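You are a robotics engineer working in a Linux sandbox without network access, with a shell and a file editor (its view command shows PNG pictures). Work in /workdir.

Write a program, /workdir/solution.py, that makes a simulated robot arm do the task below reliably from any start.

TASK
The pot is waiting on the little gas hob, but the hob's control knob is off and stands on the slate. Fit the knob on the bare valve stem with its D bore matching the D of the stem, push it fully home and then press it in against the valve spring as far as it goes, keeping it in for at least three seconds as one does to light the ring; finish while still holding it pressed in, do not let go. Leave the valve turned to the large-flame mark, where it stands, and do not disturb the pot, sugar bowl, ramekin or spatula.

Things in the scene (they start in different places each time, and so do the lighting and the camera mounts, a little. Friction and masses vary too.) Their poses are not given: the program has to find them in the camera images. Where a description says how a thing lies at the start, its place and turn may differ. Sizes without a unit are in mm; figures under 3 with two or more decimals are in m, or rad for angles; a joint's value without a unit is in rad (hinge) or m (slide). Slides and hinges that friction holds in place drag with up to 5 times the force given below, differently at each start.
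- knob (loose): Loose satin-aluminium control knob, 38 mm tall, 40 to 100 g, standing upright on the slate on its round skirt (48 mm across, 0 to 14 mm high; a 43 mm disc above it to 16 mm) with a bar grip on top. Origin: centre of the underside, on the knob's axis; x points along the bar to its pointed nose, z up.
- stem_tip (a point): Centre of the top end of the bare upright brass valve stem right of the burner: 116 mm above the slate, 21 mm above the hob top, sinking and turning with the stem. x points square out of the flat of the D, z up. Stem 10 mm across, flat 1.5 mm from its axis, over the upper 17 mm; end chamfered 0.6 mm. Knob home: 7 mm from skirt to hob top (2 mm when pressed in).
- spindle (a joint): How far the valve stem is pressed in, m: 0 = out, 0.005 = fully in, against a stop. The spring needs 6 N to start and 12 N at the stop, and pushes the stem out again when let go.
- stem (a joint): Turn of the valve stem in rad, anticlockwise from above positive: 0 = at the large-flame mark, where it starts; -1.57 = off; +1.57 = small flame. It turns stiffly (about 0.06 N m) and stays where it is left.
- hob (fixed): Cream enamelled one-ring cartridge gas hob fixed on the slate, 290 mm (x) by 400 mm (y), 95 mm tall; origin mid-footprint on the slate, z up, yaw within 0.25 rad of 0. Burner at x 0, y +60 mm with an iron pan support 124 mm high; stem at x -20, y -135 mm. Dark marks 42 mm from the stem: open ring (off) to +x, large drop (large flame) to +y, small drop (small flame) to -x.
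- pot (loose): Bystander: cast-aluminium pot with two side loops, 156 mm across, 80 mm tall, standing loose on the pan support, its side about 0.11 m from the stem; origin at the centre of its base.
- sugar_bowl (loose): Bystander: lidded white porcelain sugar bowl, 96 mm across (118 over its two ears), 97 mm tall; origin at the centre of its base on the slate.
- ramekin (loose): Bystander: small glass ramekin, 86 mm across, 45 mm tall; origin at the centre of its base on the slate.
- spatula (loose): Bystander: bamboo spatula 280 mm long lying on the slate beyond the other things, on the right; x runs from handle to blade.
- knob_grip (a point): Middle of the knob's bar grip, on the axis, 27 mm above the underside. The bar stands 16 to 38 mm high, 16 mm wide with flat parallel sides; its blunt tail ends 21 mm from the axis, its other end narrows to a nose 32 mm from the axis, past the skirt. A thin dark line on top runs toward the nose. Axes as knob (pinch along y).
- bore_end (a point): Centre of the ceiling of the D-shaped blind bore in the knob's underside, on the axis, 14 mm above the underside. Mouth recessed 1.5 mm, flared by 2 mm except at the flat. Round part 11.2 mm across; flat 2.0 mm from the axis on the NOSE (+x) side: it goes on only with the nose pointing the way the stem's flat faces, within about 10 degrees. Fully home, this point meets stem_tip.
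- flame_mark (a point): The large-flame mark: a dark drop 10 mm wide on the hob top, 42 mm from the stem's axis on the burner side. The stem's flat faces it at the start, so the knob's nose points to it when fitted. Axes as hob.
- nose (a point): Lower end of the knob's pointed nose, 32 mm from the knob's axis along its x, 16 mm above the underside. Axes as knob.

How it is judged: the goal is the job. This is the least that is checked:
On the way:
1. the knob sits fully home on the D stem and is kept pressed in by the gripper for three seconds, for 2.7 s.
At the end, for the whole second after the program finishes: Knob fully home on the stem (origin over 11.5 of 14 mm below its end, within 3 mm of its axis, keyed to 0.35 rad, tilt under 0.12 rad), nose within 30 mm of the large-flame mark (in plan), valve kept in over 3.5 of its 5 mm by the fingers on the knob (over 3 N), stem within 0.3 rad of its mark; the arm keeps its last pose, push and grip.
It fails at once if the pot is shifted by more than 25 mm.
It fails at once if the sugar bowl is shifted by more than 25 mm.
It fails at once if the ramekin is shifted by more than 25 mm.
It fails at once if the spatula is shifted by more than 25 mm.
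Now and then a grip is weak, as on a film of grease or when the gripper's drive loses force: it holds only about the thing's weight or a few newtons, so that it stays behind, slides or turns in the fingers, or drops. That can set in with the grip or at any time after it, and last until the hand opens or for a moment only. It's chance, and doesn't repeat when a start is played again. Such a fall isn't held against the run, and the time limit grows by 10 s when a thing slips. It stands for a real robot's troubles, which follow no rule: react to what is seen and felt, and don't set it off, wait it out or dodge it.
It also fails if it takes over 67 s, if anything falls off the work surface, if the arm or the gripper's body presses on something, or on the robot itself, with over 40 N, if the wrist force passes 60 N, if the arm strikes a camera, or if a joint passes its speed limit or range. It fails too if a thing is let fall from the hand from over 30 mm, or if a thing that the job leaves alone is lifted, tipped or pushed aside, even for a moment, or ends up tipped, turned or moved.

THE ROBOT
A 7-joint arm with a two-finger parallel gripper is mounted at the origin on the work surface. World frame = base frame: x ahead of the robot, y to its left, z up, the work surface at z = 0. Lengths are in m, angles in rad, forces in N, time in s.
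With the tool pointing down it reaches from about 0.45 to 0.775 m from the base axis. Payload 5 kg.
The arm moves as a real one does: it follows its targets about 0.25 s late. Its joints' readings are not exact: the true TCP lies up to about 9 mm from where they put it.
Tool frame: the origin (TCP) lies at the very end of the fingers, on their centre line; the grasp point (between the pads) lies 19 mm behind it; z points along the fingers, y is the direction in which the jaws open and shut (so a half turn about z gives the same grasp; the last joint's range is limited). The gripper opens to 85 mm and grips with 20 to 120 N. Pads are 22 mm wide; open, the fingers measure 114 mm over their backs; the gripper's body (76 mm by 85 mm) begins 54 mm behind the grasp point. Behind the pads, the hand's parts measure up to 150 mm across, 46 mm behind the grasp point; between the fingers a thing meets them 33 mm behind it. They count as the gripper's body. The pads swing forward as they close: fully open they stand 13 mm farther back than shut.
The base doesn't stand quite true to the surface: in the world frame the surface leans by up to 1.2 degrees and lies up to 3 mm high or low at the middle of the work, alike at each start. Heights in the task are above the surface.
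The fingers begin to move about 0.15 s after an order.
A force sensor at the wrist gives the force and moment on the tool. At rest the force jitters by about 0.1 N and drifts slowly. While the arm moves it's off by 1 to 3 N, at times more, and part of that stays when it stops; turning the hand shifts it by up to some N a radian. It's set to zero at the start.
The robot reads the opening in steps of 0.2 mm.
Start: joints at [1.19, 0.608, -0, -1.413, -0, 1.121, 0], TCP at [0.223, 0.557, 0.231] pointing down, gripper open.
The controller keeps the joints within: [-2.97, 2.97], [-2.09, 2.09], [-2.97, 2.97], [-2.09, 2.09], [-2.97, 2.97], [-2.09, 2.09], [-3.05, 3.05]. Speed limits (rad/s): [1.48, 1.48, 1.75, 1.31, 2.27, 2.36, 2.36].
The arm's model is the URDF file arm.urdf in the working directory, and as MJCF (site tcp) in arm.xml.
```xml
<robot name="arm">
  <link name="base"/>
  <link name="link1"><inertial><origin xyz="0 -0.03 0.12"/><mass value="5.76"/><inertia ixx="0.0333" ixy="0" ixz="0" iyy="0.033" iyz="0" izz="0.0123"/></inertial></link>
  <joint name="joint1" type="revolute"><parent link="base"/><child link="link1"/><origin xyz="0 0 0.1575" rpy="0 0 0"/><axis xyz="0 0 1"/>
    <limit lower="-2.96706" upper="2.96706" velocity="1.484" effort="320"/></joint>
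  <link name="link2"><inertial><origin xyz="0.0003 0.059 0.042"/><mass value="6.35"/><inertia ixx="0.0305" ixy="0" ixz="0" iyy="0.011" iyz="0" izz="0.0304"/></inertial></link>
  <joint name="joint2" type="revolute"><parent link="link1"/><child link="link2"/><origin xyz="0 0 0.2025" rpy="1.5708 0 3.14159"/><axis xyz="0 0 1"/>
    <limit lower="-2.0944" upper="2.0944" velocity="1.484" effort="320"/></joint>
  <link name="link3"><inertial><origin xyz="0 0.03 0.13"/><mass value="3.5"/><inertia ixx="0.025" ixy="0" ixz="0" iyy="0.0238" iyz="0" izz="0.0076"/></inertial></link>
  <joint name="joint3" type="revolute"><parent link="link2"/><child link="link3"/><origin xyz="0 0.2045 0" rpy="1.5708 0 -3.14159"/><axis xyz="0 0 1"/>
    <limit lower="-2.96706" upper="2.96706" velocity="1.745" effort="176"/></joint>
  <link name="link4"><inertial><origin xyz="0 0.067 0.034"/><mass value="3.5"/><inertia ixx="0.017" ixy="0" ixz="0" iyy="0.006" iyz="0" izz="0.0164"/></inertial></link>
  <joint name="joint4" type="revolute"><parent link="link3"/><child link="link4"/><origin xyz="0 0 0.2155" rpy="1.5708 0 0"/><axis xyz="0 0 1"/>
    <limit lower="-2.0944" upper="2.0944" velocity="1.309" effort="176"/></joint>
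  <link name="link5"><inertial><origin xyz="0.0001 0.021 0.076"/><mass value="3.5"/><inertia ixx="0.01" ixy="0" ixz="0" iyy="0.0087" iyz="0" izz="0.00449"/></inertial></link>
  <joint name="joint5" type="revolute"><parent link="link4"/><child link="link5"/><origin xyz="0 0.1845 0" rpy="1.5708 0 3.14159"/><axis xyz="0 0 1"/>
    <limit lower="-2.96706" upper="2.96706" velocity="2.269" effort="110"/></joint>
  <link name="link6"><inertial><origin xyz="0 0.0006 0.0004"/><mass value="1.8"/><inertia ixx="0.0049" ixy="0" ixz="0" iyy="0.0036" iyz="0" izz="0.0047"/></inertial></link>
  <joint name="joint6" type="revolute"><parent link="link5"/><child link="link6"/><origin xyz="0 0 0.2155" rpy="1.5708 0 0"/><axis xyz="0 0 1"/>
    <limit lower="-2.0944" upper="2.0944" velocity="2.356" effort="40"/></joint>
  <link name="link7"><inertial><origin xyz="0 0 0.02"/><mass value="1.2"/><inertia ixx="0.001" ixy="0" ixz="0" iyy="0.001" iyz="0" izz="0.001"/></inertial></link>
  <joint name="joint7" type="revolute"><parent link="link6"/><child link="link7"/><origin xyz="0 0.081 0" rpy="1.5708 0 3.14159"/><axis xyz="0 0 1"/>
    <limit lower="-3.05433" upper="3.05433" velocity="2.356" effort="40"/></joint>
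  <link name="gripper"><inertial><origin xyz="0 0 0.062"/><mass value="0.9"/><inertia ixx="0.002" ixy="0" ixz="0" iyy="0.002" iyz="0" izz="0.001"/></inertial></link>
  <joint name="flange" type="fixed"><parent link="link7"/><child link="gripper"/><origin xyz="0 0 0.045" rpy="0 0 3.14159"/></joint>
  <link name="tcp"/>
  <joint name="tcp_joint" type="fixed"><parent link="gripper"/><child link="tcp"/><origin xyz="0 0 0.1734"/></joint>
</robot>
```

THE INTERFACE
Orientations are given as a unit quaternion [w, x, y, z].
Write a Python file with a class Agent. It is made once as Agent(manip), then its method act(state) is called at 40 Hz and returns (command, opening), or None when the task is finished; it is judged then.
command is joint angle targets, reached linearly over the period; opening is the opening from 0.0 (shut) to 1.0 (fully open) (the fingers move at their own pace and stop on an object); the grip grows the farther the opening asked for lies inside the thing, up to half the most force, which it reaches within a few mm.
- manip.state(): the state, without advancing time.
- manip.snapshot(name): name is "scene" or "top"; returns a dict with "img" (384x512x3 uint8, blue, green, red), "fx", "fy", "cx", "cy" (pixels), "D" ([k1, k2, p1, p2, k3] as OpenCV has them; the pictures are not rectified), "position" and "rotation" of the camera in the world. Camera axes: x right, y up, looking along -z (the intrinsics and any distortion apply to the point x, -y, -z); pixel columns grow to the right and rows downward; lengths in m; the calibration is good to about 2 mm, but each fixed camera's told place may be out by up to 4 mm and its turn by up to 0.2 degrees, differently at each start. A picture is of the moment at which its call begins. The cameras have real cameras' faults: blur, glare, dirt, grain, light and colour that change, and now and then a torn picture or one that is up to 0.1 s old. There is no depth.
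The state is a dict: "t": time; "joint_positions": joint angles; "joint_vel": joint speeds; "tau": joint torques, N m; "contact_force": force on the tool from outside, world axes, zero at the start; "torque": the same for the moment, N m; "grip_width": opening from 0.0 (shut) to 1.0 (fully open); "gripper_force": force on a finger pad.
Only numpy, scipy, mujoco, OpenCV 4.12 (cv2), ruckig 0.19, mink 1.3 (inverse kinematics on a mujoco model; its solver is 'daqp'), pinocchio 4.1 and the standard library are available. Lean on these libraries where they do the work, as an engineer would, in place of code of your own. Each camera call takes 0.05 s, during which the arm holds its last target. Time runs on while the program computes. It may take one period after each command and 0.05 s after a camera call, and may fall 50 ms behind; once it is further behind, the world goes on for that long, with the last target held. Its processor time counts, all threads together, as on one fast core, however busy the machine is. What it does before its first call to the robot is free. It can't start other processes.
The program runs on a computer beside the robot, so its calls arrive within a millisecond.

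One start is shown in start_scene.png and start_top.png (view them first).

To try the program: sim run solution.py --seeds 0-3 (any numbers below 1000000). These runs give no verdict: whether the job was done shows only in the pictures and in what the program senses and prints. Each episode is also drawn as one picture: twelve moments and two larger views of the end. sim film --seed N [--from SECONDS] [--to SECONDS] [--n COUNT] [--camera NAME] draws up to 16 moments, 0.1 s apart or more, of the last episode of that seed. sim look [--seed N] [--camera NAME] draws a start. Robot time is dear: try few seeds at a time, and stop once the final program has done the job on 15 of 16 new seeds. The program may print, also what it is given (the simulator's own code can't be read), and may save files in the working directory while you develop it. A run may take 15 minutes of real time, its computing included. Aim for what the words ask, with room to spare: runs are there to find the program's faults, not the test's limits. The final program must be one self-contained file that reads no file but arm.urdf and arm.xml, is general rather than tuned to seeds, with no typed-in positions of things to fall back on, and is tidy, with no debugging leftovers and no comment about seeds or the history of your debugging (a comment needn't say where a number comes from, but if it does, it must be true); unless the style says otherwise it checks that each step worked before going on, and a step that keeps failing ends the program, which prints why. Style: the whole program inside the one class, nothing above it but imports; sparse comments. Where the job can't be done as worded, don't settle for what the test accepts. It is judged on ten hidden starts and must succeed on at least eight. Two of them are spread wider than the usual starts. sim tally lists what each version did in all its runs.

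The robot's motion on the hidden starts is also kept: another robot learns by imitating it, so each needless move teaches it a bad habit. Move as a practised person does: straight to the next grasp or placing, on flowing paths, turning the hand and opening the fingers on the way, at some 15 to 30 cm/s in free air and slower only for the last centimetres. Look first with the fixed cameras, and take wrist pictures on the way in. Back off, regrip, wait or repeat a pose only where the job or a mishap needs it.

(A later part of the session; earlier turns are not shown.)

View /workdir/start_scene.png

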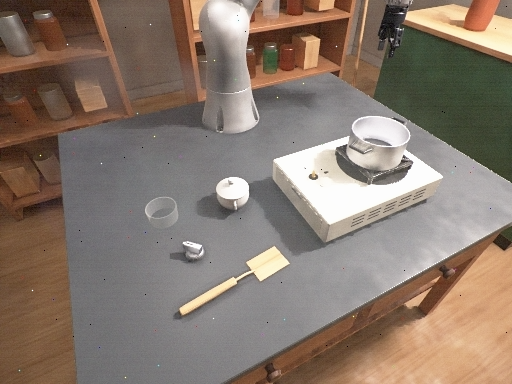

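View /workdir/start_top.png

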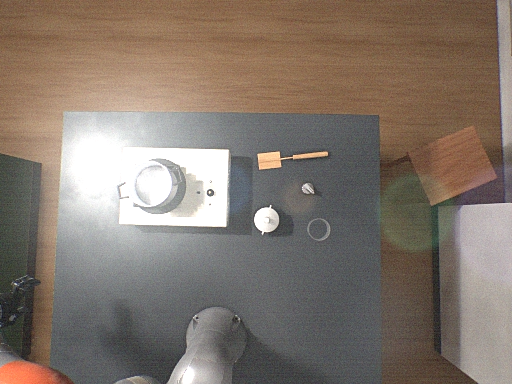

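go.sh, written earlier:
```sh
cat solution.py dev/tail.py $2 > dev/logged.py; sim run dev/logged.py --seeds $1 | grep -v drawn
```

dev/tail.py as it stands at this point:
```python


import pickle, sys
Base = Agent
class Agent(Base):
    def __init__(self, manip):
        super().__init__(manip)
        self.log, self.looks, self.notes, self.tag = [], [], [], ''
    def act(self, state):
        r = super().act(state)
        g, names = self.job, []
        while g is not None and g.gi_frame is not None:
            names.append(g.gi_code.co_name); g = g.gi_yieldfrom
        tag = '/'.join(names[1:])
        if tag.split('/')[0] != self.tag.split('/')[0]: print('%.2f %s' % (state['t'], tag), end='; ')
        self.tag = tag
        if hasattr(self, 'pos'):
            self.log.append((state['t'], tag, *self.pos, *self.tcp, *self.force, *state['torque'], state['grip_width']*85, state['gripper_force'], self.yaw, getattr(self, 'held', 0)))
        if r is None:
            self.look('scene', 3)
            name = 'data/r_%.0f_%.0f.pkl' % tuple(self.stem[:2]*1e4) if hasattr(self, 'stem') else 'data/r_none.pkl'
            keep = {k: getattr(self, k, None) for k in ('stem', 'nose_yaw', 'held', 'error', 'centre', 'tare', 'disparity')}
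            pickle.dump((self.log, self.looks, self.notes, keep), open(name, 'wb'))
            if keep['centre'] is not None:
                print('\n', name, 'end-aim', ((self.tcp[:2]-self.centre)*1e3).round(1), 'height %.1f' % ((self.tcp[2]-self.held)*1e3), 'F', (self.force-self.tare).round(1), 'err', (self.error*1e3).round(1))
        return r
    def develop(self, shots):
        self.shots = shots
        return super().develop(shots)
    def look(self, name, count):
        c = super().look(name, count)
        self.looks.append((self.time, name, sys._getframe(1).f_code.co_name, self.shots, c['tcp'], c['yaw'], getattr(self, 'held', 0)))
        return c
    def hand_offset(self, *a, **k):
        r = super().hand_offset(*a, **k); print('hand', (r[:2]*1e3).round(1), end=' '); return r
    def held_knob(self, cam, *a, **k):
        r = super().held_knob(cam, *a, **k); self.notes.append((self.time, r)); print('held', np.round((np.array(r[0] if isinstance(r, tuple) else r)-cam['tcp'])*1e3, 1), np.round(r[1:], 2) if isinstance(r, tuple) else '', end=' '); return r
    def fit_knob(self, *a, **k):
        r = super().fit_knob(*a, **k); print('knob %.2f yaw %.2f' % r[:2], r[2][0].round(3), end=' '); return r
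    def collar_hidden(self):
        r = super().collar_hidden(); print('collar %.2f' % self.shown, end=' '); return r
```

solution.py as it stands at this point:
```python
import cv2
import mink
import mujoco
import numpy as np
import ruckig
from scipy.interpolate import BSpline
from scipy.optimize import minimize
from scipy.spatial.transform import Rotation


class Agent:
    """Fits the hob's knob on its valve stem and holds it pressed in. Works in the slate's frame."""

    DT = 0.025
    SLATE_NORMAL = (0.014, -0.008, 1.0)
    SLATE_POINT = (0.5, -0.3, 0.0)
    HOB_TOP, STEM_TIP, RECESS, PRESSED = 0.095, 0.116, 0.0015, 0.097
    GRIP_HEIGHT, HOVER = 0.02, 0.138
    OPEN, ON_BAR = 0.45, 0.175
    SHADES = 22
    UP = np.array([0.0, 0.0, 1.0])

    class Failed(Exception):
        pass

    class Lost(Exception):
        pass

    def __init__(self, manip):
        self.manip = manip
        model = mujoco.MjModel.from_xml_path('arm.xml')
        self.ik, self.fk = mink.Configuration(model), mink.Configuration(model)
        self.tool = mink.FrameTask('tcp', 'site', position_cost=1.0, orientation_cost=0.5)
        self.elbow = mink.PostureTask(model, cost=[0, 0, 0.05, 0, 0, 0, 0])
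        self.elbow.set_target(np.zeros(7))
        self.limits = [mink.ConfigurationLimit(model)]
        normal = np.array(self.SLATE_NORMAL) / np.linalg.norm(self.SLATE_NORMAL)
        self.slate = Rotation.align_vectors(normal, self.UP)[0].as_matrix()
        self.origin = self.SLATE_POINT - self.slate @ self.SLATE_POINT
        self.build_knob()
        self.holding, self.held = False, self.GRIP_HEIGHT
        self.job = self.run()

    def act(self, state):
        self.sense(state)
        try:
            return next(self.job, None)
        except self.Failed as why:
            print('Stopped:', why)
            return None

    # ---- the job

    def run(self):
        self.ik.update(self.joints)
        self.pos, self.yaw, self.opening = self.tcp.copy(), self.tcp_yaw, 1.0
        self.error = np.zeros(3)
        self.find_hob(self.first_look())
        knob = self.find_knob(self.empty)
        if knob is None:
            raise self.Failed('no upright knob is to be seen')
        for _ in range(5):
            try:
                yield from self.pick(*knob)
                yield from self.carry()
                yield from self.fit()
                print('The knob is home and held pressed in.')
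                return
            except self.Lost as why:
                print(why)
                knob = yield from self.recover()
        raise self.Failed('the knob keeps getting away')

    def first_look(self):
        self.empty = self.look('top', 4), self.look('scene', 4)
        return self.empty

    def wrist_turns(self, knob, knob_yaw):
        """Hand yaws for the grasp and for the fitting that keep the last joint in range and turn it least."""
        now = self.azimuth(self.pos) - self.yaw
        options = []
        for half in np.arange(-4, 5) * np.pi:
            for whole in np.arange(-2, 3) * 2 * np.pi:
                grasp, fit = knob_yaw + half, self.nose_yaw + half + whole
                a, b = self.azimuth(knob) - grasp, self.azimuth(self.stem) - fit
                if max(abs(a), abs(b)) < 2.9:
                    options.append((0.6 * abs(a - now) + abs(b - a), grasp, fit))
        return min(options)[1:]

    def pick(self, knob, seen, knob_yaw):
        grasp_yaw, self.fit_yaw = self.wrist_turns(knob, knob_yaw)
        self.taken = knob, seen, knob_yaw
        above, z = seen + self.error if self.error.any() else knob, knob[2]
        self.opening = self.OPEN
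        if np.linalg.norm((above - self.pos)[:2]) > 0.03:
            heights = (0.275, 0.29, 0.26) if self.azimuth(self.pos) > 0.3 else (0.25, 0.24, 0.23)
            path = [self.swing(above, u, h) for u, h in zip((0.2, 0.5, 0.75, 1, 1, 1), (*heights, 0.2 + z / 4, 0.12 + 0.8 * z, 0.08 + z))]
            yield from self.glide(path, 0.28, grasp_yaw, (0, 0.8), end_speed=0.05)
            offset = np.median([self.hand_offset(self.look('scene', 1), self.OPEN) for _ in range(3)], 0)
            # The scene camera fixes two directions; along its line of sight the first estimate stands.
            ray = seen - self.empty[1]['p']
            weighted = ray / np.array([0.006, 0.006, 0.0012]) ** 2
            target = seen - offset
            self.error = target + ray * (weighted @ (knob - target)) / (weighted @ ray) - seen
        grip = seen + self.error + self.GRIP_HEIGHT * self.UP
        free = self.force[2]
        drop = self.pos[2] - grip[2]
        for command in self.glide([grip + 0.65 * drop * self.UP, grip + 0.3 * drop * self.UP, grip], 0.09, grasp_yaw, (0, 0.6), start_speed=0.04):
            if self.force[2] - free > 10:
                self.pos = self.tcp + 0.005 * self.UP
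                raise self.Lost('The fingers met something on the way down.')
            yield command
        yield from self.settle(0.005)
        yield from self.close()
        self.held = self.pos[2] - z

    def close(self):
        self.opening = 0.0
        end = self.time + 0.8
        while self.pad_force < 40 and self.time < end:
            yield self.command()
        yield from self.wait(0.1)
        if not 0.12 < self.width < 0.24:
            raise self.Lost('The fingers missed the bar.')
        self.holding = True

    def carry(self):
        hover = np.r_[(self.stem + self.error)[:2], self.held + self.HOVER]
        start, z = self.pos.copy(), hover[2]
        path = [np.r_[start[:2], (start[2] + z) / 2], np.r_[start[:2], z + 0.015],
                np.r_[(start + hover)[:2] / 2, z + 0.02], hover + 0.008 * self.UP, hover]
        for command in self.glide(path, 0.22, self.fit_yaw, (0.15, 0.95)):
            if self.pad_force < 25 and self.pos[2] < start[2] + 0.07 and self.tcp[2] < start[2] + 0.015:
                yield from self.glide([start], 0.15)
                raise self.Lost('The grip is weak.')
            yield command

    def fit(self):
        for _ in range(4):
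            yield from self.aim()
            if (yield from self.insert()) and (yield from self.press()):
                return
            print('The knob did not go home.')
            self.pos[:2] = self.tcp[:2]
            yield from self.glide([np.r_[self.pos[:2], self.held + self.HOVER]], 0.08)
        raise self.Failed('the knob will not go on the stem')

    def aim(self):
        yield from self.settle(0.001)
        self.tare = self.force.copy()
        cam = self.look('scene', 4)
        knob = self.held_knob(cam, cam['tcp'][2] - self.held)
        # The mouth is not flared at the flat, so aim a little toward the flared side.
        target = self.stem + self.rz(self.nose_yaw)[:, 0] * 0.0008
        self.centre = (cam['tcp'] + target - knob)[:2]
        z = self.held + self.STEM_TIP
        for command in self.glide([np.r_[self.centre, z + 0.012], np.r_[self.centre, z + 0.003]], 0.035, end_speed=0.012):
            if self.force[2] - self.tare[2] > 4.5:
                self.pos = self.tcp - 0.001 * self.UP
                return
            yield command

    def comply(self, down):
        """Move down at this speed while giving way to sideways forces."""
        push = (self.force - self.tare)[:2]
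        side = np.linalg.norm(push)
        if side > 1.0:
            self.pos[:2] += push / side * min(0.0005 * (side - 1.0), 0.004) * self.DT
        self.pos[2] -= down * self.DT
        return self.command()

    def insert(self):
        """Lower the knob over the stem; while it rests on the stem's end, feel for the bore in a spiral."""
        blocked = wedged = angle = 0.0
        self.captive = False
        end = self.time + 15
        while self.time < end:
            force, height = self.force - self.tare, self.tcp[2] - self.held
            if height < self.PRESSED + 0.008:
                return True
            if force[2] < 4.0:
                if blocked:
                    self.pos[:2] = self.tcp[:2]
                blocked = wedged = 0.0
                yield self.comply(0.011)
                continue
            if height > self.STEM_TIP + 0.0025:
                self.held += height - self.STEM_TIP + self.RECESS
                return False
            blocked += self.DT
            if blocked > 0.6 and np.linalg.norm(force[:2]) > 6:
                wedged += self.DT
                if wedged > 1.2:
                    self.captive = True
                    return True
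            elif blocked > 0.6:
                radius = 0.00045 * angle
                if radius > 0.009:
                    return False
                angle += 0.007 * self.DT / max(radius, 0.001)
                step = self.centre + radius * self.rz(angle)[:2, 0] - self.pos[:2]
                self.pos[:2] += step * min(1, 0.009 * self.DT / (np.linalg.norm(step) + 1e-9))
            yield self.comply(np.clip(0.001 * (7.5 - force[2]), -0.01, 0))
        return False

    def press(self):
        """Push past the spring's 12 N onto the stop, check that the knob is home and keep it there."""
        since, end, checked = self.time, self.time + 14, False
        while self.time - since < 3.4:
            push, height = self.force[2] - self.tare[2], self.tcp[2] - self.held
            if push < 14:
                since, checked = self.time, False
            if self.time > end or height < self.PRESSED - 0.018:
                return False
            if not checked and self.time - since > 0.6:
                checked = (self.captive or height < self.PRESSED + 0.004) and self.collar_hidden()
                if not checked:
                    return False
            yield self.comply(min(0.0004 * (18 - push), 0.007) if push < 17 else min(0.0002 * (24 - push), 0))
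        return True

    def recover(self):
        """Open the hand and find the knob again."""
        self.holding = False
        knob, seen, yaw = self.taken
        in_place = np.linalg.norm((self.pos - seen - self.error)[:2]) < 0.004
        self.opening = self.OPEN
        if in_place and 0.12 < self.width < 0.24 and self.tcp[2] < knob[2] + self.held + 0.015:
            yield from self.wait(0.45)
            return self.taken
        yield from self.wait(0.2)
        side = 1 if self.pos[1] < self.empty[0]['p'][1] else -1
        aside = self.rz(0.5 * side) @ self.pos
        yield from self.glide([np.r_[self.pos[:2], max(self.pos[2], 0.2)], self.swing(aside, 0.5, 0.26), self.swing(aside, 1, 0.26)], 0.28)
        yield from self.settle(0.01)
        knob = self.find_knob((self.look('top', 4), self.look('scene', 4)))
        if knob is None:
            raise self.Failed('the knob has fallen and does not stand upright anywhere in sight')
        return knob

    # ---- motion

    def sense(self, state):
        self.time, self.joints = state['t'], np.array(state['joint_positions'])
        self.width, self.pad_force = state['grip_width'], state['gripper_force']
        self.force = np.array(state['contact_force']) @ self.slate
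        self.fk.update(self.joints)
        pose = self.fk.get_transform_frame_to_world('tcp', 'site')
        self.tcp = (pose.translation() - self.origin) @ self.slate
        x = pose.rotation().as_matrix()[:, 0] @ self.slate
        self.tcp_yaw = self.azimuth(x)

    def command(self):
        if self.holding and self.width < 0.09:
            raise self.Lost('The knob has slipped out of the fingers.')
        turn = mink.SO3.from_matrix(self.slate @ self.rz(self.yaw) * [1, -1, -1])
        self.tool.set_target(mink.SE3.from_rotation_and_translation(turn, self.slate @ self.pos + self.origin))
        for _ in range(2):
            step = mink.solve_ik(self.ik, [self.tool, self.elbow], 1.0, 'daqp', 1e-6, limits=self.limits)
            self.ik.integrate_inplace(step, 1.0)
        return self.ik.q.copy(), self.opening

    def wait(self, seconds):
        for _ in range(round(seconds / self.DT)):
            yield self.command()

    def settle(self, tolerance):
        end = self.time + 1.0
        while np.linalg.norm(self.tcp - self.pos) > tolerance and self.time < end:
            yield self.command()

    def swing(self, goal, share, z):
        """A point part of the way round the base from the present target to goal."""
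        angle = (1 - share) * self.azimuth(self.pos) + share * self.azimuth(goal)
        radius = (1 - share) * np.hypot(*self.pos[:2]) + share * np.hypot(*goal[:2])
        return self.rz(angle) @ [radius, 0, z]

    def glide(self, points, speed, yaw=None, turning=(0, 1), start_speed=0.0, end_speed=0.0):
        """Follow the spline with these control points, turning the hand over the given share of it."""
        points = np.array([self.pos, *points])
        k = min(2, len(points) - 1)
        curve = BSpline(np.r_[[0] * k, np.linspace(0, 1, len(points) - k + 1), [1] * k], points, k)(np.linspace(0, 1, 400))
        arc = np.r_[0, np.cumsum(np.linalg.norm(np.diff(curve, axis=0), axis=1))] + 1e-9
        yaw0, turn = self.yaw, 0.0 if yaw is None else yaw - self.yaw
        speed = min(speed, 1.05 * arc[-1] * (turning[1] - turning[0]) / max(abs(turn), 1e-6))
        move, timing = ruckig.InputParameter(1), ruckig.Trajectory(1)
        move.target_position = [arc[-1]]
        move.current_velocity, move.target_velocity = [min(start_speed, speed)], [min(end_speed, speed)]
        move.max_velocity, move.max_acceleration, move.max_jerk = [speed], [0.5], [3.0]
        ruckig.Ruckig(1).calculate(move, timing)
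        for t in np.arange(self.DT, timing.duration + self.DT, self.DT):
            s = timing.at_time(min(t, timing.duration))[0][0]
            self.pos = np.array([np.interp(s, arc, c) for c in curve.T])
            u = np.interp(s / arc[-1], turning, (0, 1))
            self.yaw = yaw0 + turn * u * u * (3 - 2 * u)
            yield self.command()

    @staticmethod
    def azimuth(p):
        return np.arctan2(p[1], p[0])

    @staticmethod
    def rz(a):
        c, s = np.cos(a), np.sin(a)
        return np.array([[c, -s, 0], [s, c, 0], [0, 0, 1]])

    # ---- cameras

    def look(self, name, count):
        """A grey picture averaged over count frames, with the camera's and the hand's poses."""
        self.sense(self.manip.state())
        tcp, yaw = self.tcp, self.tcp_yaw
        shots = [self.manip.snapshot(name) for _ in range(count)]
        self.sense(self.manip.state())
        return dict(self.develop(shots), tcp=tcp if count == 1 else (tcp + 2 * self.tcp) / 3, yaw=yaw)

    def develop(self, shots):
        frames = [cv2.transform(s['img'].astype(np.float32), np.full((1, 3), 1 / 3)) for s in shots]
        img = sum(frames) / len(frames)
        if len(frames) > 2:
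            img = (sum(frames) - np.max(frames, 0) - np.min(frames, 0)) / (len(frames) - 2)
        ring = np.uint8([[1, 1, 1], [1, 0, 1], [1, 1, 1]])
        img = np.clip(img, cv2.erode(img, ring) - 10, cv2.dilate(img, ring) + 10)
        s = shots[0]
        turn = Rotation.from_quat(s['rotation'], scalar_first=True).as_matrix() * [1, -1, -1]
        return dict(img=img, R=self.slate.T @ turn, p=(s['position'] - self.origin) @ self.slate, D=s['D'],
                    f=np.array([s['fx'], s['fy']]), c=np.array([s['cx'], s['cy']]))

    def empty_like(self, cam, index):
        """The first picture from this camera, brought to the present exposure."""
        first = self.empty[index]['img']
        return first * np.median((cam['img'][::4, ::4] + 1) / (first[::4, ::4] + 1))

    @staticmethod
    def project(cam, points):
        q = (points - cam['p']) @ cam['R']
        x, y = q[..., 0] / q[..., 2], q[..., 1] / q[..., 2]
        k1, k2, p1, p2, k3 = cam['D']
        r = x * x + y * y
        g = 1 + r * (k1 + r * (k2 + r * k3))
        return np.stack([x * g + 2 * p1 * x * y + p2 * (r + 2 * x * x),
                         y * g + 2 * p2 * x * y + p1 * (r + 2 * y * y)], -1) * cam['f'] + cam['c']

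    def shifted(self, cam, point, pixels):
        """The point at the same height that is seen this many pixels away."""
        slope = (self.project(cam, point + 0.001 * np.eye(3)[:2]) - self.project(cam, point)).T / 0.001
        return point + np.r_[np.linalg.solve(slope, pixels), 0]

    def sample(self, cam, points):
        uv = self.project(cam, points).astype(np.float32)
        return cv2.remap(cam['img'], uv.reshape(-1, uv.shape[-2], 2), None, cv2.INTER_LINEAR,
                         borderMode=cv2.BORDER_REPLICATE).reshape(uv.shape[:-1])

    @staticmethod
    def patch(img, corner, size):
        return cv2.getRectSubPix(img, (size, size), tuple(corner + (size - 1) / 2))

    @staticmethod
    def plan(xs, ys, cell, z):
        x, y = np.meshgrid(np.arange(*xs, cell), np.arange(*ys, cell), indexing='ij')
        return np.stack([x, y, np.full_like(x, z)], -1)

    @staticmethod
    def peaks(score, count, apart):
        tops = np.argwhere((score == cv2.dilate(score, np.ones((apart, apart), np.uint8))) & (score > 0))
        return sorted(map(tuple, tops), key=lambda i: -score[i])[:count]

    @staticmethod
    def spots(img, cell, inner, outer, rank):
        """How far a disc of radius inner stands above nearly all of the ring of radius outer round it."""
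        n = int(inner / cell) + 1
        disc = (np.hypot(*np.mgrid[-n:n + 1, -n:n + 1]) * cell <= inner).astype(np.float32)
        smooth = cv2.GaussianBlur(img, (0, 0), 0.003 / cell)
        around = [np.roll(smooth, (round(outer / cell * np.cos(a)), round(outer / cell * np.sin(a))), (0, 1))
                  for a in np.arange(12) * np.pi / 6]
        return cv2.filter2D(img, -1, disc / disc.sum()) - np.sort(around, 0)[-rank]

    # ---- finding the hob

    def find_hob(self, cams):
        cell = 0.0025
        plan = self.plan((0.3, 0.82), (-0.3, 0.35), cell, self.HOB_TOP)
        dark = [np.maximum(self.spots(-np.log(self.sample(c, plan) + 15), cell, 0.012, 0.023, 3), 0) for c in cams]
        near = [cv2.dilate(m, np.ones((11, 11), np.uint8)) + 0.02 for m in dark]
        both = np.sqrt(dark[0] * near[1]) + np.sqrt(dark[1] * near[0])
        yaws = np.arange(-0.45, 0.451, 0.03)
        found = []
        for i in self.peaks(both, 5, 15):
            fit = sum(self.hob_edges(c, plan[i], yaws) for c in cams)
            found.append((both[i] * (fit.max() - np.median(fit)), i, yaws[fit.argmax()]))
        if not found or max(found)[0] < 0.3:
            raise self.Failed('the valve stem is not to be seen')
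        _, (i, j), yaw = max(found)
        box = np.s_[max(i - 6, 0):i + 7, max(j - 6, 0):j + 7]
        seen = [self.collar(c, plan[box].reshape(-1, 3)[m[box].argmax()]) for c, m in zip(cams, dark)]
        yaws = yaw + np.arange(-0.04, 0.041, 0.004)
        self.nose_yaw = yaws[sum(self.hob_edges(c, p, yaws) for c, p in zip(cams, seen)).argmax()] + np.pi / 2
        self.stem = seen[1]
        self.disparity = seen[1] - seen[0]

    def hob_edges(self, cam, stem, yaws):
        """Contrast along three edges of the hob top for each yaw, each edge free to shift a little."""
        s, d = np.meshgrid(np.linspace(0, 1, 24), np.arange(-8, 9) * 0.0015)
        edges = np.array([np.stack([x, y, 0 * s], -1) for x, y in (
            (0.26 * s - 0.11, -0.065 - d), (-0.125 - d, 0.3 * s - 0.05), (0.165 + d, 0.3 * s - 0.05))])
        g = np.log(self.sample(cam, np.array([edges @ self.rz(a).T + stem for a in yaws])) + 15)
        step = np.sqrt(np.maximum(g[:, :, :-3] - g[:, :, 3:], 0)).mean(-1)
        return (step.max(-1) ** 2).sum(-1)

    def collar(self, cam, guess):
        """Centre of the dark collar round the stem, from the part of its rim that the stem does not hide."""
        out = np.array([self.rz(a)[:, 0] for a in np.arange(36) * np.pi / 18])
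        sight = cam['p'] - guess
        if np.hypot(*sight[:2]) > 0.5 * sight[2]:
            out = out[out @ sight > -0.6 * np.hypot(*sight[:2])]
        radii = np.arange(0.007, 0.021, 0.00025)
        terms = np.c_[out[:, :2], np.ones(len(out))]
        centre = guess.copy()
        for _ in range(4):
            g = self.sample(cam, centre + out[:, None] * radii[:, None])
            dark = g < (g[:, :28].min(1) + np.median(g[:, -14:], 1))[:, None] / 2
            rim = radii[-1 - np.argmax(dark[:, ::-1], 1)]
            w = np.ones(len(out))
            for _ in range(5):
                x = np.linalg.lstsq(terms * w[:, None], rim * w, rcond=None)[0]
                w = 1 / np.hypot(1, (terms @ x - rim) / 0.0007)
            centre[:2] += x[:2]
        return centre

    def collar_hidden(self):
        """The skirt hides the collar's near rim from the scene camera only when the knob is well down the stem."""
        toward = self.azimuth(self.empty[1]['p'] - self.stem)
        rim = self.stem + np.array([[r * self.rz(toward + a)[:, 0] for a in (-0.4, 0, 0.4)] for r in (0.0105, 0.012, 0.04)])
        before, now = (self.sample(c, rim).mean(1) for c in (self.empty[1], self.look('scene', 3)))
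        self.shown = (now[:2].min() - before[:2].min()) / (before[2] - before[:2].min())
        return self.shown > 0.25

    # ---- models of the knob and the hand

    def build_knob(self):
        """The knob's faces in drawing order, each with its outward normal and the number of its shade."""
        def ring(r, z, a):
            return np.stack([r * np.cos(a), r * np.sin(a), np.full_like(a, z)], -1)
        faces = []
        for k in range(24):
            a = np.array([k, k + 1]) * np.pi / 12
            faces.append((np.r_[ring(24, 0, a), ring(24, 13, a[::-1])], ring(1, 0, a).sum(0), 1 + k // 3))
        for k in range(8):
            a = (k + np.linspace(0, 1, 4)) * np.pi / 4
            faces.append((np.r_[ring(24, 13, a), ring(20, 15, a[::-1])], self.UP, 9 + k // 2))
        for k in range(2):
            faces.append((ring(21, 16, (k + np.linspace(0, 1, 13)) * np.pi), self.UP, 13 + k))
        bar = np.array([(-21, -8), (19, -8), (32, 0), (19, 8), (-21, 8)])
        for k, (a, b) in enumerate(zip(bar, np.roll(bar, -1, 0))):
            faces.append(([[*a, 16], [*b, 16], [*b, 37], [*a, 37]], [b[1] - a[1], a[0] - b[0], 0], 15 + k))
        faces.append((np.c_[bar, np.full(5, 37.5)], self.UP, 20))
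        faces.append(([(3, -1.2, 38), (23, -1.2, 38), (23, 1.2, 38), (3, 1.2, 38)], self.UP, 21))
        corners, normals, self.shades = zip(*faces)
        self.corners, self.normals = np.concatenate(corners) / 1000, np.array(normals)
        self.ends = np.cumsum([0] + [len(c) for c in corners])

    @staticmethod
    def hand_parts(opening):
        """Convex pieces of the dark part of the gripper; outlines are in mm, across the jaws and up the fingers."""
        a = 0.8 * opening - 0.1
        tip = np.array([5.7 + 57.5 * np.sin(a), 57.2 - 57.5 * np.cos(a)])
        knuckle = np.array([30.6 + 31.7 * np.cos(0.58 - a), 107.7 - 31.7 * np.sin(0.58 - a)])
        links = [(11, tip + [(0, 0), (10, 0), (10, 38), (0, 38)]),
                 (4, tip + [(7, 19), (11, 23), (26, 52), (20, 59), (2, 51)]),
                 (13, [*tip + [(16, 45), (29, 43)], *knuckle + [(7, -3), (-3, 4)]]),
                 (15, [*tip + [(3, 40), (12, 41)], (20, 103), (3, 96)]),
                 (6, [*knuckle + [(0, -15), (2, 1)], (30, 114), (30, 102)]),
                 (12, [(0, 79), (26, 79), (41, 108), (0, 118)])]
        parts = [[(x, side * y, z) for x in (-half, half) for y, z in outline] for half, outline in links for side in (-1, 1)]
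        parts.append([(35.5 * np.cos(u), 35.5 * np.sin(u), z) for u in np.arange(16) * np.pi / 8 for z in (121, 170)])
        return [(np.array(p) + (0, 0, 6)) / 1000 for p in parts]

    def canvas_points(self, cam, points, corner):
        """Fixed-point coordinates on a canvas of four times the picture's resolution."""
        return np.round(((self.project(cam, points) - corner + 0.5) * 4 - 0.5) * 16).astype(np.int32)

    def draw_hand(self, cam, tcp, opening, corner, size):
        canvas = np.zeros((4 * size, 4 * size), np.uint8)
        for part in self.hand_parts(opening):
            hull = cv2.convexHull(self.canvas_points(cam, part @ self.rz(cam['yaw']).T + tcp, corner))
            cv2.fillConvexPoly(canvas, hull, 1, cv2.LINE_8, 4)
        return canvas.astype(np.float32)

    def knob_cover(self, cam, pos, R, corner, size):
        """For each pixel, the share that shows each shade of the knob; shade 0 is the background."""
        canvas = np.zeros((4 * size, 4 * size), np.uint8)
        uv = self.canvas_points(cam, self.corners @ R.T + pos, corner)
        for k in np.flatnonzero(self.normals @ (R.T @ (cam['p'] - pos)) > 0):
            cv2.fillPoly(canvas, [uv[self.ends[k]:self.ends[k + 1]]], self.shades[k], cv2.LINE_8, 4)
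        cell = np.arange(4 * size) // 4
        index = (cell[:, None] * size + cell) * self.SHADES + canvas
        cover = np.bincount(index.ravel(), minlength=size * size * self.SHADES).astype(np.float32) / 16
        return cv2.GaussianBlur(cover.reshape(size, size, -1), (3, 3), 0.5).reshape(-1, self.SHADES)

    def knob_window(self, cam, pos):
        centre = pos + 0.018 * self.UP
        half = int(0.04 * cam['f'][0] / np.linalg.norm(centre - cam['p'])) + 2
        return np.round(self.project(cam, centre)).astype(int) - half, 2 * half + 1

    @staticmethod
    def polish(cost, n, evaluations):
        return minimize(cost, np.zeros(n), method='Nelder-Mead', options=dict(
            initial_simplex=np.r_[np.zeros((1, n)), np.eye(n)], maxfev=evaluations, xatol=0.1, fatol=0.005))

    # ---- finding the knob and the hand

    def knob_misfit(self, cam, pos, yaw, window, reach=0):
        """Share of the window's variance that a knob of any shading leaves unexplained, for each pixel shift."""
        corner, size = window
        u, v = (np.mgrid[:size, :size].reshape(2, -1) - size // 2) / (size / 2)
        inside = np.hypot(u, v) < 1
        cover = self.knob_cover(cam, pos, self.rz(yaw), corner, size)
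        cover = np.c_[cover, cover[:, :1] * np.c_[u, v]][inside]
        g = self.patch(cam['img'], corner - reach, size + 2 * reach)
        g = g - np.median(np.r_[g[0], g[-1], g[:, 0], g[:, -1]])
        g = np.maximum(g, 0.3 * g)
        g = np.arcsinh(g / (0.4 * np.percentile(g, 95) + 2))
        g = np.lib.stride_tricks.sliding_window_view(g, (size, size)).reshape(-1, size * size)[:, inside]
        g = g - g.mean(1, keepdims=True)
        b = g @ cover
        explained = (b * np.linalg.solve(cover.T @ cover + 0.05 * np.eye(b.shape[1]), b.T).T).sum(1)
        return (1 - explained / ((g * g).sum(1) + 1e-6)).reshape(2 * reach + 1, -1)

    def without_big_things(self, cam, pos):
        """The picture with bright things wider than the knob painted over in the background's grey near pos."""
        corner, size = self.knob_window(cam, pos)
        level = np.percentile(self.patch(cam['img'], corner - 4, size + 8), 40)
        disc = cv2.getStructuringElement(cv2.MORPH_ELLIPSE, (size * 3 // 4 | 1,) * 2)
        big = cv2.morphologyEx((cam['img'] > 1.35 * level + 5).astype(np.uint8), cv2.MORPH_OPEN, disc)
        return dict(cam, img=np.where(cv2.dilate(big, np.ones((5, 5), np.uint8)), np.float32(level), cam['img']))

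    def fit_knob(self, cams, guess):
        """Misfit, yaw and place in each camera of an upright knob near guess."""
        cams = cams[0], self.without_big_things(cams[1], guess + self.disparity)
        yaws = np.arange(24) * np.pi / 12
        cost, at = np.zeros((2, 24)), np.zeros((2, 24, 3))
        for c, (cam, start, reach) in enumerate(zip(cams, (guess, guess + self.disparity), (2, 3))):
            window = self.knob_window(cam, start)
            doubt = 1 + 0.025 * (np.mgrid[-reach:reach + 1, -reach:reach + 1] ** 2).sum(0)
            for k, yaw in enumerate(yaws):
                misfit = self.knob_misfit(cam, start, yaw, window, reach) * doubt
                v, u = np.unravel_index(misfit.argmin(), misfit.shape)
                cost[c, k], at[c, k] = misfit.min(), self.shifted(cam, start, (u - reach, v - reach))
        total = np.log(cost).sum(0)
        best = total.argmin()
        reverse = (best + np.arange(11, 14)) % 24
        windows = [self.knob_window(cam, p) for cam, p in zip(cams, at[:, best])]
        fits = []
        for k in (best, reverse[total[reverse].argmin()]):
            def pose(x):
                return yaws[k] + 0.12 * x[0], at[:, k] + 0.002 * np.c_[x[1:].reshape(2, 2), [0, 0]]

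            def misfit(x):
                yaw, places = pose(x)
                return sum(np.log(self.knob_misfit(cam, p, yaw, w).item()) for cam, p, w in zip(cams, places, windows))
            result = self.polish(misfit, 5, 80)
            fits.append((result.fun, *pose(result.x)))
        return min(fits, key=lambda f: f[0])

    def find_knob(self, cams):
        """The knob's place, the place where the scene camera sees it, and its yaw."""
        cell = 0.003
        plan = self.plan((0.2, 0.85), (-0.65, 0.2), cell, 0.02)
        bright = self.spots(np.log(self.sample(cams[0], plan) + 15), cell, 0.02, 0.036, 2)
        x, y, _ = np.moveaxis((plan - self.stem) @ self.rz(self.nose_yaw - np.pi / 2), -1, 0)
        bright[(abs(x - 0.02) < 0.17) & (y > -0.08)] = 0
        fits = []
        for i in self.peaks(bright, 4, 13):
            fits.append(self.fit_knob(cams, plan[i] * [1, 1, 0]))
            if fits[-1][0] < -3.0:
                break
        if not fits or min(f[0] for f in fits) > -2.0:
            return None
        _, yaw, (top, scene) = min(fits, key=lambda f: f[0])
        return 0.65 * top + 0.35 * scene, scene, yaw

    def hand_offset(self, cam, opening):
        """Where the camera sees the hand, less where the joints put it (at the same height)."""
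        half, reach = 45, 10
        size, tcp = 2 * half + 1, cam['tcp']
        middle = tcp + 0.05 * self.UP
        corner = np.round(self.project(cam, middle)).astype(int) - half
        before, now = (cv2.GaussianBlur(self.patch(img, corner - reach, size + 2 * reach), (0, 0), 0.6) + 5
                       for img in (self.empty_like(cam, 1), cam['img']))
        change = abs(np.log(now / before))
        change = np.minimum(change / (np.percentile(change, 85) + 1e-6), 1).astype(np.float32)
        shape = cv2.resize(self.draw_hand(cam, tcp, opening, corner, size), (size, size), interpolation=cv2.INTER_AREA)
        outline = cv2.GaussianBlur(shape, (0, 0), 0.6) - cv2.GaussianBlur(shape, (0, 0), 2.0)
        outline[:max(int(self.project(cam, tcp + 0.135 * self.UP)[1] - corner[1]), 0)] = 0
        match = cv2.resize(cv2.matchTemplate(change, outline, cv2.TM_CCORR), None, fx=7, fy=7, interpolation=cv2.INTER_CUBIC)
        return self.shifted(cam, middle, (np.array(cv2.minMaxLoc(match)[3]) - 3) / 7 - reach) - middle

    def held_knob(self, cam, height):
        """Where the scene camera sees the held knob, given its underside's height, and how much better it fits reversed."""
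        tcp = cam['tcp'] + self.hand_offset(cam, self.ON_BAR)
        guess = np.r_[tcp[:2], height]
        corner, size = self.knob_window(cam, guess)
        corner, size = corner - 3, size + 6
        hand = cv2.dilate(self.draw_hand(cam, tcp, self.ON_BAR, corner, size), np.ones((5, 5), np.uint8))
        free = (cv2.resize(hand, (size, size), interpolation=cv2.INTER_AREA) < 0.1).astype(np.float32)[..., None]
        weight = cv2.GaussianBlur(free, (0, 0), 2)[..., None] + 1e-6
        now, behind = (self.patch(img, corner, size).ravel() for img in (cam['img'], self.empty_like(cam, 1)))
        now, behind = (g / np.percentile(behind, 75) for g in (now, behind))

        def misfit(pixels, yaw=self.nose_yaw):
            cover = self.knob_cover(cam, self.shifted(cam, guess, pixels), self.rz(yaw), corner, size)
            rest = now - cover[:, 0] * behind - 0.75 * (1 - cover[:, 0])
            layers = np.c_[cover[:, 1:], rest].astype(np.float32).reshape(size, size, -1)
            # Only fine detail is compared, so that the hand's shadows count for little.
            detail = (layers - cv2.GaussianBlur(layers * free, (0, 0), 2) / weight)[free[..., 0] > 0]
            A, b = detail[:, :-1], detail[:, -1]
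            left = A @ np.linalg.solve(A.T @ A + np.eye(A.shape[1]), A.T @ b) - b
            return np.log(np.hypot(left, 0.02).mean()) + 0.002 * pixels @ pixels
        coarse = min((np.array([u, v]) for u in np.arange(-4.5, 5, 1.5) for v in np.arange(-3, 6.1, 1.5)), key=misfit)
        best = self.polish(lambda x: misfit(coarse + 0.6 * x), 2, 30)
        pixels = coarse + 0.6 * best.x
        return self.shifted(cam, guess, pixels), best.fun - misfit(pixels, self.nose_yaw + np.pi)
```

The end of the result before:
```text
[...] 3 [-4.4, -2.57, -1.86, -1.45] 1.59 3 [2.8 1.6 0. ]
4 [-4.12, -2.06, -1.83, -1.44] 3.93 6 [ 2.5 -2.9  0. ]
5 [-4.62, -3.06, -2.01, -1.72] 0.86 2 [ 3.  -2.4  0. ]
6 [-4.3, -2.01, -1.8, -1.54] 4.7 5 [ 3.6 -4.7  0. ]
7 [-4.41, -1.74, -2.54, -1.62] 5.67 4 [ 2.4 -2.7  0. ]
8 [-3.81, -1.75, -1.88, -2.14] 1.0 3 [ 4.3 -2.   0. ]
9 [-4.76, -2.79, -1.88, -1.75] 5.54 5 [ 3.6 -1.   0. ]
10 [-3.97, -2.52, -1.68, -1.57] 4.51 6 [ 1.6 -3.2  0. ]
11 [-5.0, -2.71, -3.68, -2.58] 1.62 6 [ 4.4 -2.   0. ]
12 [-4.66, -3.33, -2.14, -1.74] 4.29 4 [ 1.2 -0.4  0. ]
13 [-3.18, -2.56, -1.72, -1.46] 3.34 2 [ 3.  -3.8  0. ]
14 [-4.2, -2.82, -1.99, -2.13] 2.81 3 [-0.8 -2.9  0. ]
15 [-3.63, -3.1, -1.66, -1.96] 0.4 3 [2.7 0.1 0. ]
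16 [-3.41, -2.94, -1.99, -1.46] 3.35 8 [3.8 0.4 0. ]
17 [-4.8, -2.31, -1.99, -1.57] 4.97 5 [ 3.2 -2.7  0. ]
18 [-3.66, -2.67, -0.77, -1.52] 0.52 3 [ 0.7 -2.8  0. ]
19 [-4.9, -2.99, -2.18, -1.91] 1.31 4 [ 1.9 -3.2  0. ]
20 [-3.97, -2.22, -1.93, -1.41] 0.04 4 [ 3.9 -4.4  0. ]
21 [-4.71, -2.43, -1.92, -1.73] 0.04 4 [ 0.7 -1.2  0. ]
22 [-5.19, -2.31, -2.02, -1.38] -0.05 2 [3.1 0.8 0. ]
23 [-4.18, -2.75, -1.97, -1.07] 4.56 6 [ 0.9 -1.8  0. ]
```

```bash
cd /workdir; python - <<'E'
s=open('solution.py').read()
s=s.replace("(0, 0, 6)) / 1000","(0, 0, 4)) / 1000")
a=s.index("    def run(self):"); b=s.index("    def wrist_turns")
s=s[:a]+'''    def run(self):
        self.ik.update(self.joints)
        self.pos, self.yaw, self.opening = self.tcp.copy(), self.tcp_yaw, 1.0
        knob = self.survey()
        for _ in range(4):
            try:
                yield from self.pick(*knob)
                yield from self.fit()
                print('The knob is home and held pressed in.')
                return
            except self.Lost as why:
                print(why)
                knob = yield from self.look_again()
        raise self.Failed('the knob keeps getting away')

    def survey(self):
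        for _ in range(3):
            self.empty = self.look('top', 4), self.look('scene', 4)
            if self.find_hob(self.empty) and (knob := self.find_knob(self.empty)):
                self.first_place = knob[0]
                return knob
        raise self.Failed('the valve stem and the upright knob are not both to be seen')

'''+s[b:]
a=s.index("    def pick("); b=s.index("    def comply")
s=s[:a]+'''    def pick(self, knob, seen, knob_yaw):
        grasp_yaw, self.fit_yaw = self.wrist_turns(knob, knob_yaw)
        self.opening, z = self.OPEN, knob[2]
        heights = (0.275, 0.29, 0.26) if self.azimuth(self.pos) > 0.3 else (0.26, 0.25, 0.24)
        heights += 0.2 + 0.3 * z, 0.12 + 0.8 * z, 0.08 + z
        path = [self.swing(knob, u, h) for u, h in zip((0.2, 0.5, 0.75, 1, 1, 1), heights)]
        yield from self.glide(path, 0.28, grasp_yaw, (0, 0.8), end_speed=0.05)
        target = seen - np.median([self.hand_offset(self.look('scene', 1), self.OPEN) for _ in range(3)], 0)
        # The scene camera fixes two directions; along its line of sight the first estimate stands.
        ray = seen - self.empty[1]['p']
        weighted = ray / np.array([0.006, 0.006, 0.0012]) ** 2
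        target += ray * (weighted @ (knob - target)) / (weighted @ ray)
        self.error = target - seen
        self.grip_height = self.GRIP_HEIGHT + self.error[2]
        grip, free = target + self.GRIP_HEIGHT * self.UP, self.force[2]
        for command in self.glide([grip + 0.04 * self.UP, grip + 0.02 * self.UP, grip], 0.08, start_speed=0.04):
            if self.force[2] - free > 10:
                self.pos = self.tcp + 0.005 * self.UP
                raise self.Lost('The fingers met something on the way down.')
            yield command
        yield from self.close(z)

    def close(self, surface):
        """Grip the bar of the knob, which stands between the fingers at this height."""
        yield from self.settle(0.003)
        self.opening = 0.0
        end = self.time + 0.8
        while self.pad_force < 40 and self.time < end:
            yield self.command()
        yield from self.wait(0.1)
        if not 0.12 < self.width < 0.24:
            raise self.Lost('The fingers missed the bar.')
        self.holding, self.slipped = True, False
        self.surface, self.held = surface, self.pos[2] - surface

    def fit(self):
        if self.surface > self.HOB_TOP + 0.003:
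            self.tare, self.captive = self.force_before_grip, True
            if (yield from self.press()):
                return
        yield from self.carry()
        for attempt in range(4):
            yield from self.aim(attempt > 0)
            if (yield from self.insert()) and (yield from self.press()):
                return
            print('The knob did not go home.')
            self.pos[:2] = self.tcp[:2]
            yield from self.glide([np.r_[self.pos[:2], self.held + self.HOVER]], 0.08)
            if self.slipped or attempt == 1:
                yield from self.regrip(self.rest_place(), self.HOB_TOP)
                yield from self.carry()
        raise self.Failed('the knob will not go on the stem')

    def carry(self):
        """Take the knob to above the stem; if the grip weakens on the way, put it down and grip it afresh."""
        for _ in range(4):
            start, hover = self.pos.copy(), np.r_[(self.stem + self.error)[:2], self.held + self.HOVER]
            z, hump = hover[2], 0.05 * np.linalg.norm((hover - start)[:2])
            path = [np.r_[start[:2], (start[2] + z) / 2], np.r_[start[:2], z + 0.8 * hump],
                    np.r_[(start + hover)[:2] / 2, z + hump], hover + 0.4 * hump * self.UP, hover]
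            for command in self.glide(path, 0.22, self.fit_yaw, (0.15, 0.95)):
                yield command
                if self.slipped:
                    break
            else:
                return
            print('The grip is weak.')
            if np.linalg.norm((self.pos - start)[:2]) < 0.005:
                yield from self.regrip(start[:2], self.surface)
            else:
                yield from self.regrip(self.rest_place(), self.HOB_TOP)
        raise self.Failed('the grip keeps failing')

    def rest_place(self):
        """A clear place on the hob top, beside the stem."""
        return (self.stem + self.error + self.rz(self.nose_yaw) @ [0, -0.075, 0])[:2]

    def regrip(self, place, surface):
        down = surface + self.held
        if np.linalg.norm(self.pos[:2] - place) < 0.01:
            self.pos[2] = min(self.pos[2], self.tcp[2] + 0.02)
            yield from self.glide([np.r_[place, min(self.tcp[2], down + 0.018)]], 0.15)
        else:
            z = self.held + self.HOVER
            path = [np.r_[0.9 * self.pos[:2] + 0.1 * place, max(z, self.pos[2])], np.r_[place, z + 0.005], np.r_[place, down + 0.018]]
            yield from self.glide(path, 0.2, self.fit_yaw, start_speed=self.speed)
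        yield from self.settle(0.004)
        free = self.force[2]
        while self.tcp[2] > down + 0.002 and self.force[2] - free < 3:
            self.pos[2] = max(self.pos[2] - 0.01 * self.DT, down)
            yield self.command()
        self.pos[2], self.holding, self.opening = self.tcp[2], False, self.OPEN
        yield from self.wait(0.4)
        yield from self.glide([np.r_[place, surface + self.grip_height]], 0.04)
        yield from self.close(surface)

    def aim(self, retry):
        for may_turn in (True, False):
            yield from self.settle(0.001)
            self.tare = self.force.copy()
            cam = self.look('scene', 4)
            knob, reversed_better = self.held_knob(cam, cam['tcp'][2] - self.held)
            if not may_turn or reversed_better < (0.0 if retry else 0.04):
                break
            print('The nose points the wrong way.')
            self.fit_yaw += np.pi * np.sign(self.azimuth(self.pos) - self.yaw)
            for u in np.linspace(0, 1, 130):
                self.yaw = self.fit_yaw + (cam['aimed'] - self.fit_yaw) * (1 + np.cos(np.pi * u)) / 2
                yield self.command()
            yield from self.wait(0.5)
        # The mouth is not flared at the flat, so aim a little toward the flared side.
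        target = self.stem + self.rz(self.nose_yaw)[:, 0] * 0.0008
        self.centre = (cam['tcp'] + target - knob)[:2]
        z = self.held + self.STEM_TIP
        for command in self.glide([np.r_[self.centre, z + 0.012], np.r_[self.centre, z + 0.003]], 0.035, end_speed=0.012):
            if self.force[2] - self.tare[2] > 4.5:
                self.pos = self.tcp - 0.001 * self.UP
                return
            yield command

'''+s[b:]
s=s.replace("""            self.fit_yaw += np.pi * np.sign(self.azimuth(self.pos) - self.yaw)
            for u in np.linspace(0, 1, 130):
                self.yaw = self.fit_yaw + (cam['aimed'] - self.fit_yaw) * (1 + np.cos(np.pi * u)) / 2
""","""            turn = np.pi * np.sign(self.azimuth(self.pos) - self.yaw)
            self.fit_yaw += turn
            for u in np.linspace(0, np.pi, 130):
                self.yaw = self.fit_yaw - turn * (1 + np.cos(u)) / 2
""")
s=s.replace("""        self.opening = 0.0
        end = self.time + 0.8""","""        self.opening, self.tare = 0.0, self.force.copy()
        end = self.time + 0.8""").replace("self.tare, self.captive = self.force_before_grip, True","self.captive = True")
a=s.index("    def recover"); b=s.index("    # ---- motion")
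s=s[:a]+'''    def look_again(self):
        """Move out of the top camera's way and find the knob that got away."""
        self.holding, self.opening = False, self.OPEN
        aside = self.rz(0.5 if self.pos[1] < self.empty[0]['p'][1] else -0.55) @ self.pos
        rise = np.r_[self.pos[:2], max(self.pos[2] + 0.03, 0.2)]
        yield from self.glide([rise, self.swing(aside, 0.4, 0.27), self.swing(aside, 1, 0.27)], 0.28, start_speed=self.speed / 2)
        yield from self.settle(0.01)
        for _ in range(3):
            if knob := self.find_fallen_knob((self.look('top', 4), self.look('scene', 4))):
                return knob
        raise self.Failed('the knob has fallen and does not stand upright anywhere in sight')

'''+s[b:]
s=s.replace("self.holding, self.held = False, self.GRIP_HEIGHT","self.holding, self.speed = False, 0.0")
s=s.replace("""            raise self.Lost('The knob has slipped out of the fingers.')
""","""            raise self.Lost('The knob has slipped out of the fingers.')
        if self.holding and self.pad_force < 25:
            self.slipped = True
""")
s=s.replace("s = timing.at_time(min(t, timing.duration))[0][0]","(s,), (self.speed,), _ = timing.at_time(min(t, timing.duration))")
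s=s.replace("""        x = pose.rotation().as_matrix()[:, 0] @ self.slate
        self.tcp_yaw = self.azimuth(x)
""","""        self.tcp_yaw = self.azimuth(pose.rotation().as_matrix()[:, 0] @ self.slate)
""")
s=s.replace("""            raise self.Failed('the valve stem is not to be seen')""","            return False").replace("""        self.disparity = seen[1] - seen[0]
""","""        self.disparity = seen[1] - seen[0]
        return True
""")
a=s.index("        fits = []\n        for i in self.peaks(bright"); b=s.index("    def hand_offset")
s=s[:a]+'''        spots = self.peaks(bright, 4, 13)
        return self.best_knob([self.fit_knob(cams, plan[i] * [1, 1, 0]) for i in spots if bright[i] > 0.6 * bright[spots[0]]])

    def best_knob(self, fits):
        misfit, yaw, (top, scene) = min(fits, key=lambda f: f[0], default=(0, 0, (0, 0)))
        if misfit > -2.6:
            return None
        seen = top + self.disparity
        seen = seen + 0.5 * np.clip(scene - seen, -0.004, 0.004)
        return 0.65 * top + 0.35 * seen, seen, yaw

    def find_fallen_knob(self, cams):
        return self.find_knob(cams)

'''+s[b:]
open('solution.py','w').write(s)
t=open('dev/tail.py').read()
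t=t.replace("print('held', np.round((np.array(r[0] if isinstance(r, tuple) else r)-cam['tcp'])*1e3, 1), np.round(r[1:], 2) if isinstance(r, tuple) else '', end=' ')","print('held', np.round((r[0]-cam['tcp'])*1e3, 1), 'rev %.3f' % r[1], end=' ')")
t=t.replace("if tag.split('/')[0] != self.tag.split('/')[0]:","sh = lambda t: [x for x in t.split('/') if x not in ('glide', 'wait', 'settle', 'close')]\n        if sh(tag) != sh(self.tag):").replace("% (state['t'], tag)","% (state['t'], '/'.join(sh(tag)[-1:]))")
open('dev/tail.py','w').write(t)
E
bash dev/go.sh 10-15
```

```text
seed 10: ran (19.5 s, 0.28 s of it while the program computed)
  peaks (forces smoothed over 0.04 s; joint_speed as a share of its limit): {'wrist_N': 25.83, 'joint_speed': 0.32}
  printed:
    knob -4.87 yaw 1.64 [ 0.456 -0.413  0.   ] 0.00 pick; hand [4.6 6.5] hand [4.5 6.3] hand [5.1 6.5] 7.42 carry; 10.55 aim; hand [ 0.8 11.6] held [  1.3   8.7 -20.2] rev -0.095 11.80 insert; 13.32 press; collar 0.64 The knob is home and held pressed in.
    18.05 ; 
     data/r_5540_-52.pkl end-aim [-0.8 -0.2] height 97.6 F [-0.1 -0.  22.6] err [-4.5 -6.5  0.2]
seed 11: ran (20.66 s, 0.63 s of it while the program computed)
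  peaks (forces smoothed over 0.04 s; joint_speed as a share of its limit): {'wrist_N': 25.92, 'joint_speed': 0.56}
  printed:
    knob -2.67 yaw 1.32 [ 0.713 -0.376  0.   ] knob -1.70 yaw 4.55 [ 0.736 -0.291  0.   ] knob -3.83 yaw 4.53 [ 0.488 -0.341  0.   ] 0.00 pick; hand [1.8 2.6] hand [2.3 2.5] hand [2.3 2.5] 7.53 carry; 11.66 aim; hand [-1.7  4.1] held [ -2.3   5.  -20. ] rev -0.097 12.88 insert; 14.41 press; collar 0.49 The knob is home and held pressed in.
    19.21 ; 
     data/r_4920_222.pkl end-aim [-0.3 -0.4] height 97.5 F [-0.   0.3 22.3] err [-2.2 -2.5  0. ]
seed 12: ran (22.03 s, 0.23 s of it while the program computed)
  peaks (forces smoothed over 0.04 s; joint_speed as a share of its limit): {'wrist_N': 25.64, 'joint_speed': 0.56}
  printed:
    knob -4.63 yaw 4.30 [ 0.441 -0.286  0.   ] 0.00 pick; hand [8.4 3.5] hand [8.8 3.1] hand [8.2 3.2] 6.88 carry; The grip is weak.
    7.08 regrip; 8.56 carry; 13.01 aim; hand [5.6 4.4] held [  6.7   7.3 -20.2] rev -0.043 14.23 insert; 15.76 press; collar 0.64 The knob is home and held pressed in.
    20.58 ; 
     data/r_5171_632.pkl end-aim [ 0.3 -0.4] height 97.2 F [ 0.3  0.2 22.3] err [-8.2 -3.3  0.2]
seed 13: ran (18.23 s, 0.28 s of it while the program computed)
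  peaks (forces smoothed over 0.04 s; joint_speed as a share of its limit): {'wrist_N': 23.34, 'joint_speed': 0.7}
  printed:
    knob -4.36 yaw 2.79 [ 0.598 -0.206  0.   ] 0.00 pick; hand [1.3 6.8] hand [1.3 6.8] hand [1.6 6.3] 6.68 carry; 9.11 aim; hand [-0.9  6.9] held [ -1.9   9.6 -20.1] rev -0.075 10.38 insert; 11.91 press; collar 0.62 The knob is home and held pressed in.
    16.78 ; 
     data/r_5523_549.pkl end-aim [0.1 0.1] height 97.1 F [-0.3 -0.1 23.2] err [-1.3 -6.8  0.1]
seed 14: ran (18.07 s, 0.28 s of it while the program computed)
  peaks (forces smoothed over 0.04 s; joint_speed as a share of its limit): {'wrist_N': 23.36, 'joint_speed': 0.75}
  printed:
    knob -3.12 yaw 3.36 [ 0.55  -0.166  0.   ] 0.00 pick; hand [-1.2  7.2] hand [0.6 6. ] hand [-2.   6.9] 6.45 carry; 8.88 aim; hand [-2.6 10.7] held [ -3.7  15.3 -19.9] rev 0.002 10.18 insert; 11.70 press; collar 0.60 The knob is home and held pressed in.
    16.62 ; 
     data/r_5899_35.pkl end-aim [-0.3 -0.1] height 96.7 F [-0.1 -0.1 23. ] err [ 1.1 -6.8 -0.1]
seed 15: ran (20.34 s, 0.22 s of it while the program computed)
  peaks (forces smoothed over 0.04 s; joint_speed as a share of its limit): {'wrist_N': 25.18, 'joint_speed': 0.32}
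  printed:
    knob -3.64 yaw 0.40 [ 0.397 -0.476  0.   ] 0.00 pick; hand [7.7 2.6] hand [7.7 2.6] hand [7.7 2.6] 7.72 carry; 11.44 aim; hand [-0.9  7.2] held [  0.4   5.6 -20.3] rev -0.080 12.72 insert; 14.24 press; collar 0.33 The knob is home and held pressed in.
    18.89 ; 
     data/r_5301_554.pkl end-aim [-0.1 -0.6] height 98.0 F [-0.2  0.5 22.8] err [-7.4 -2.6  0.3]
6 run
```

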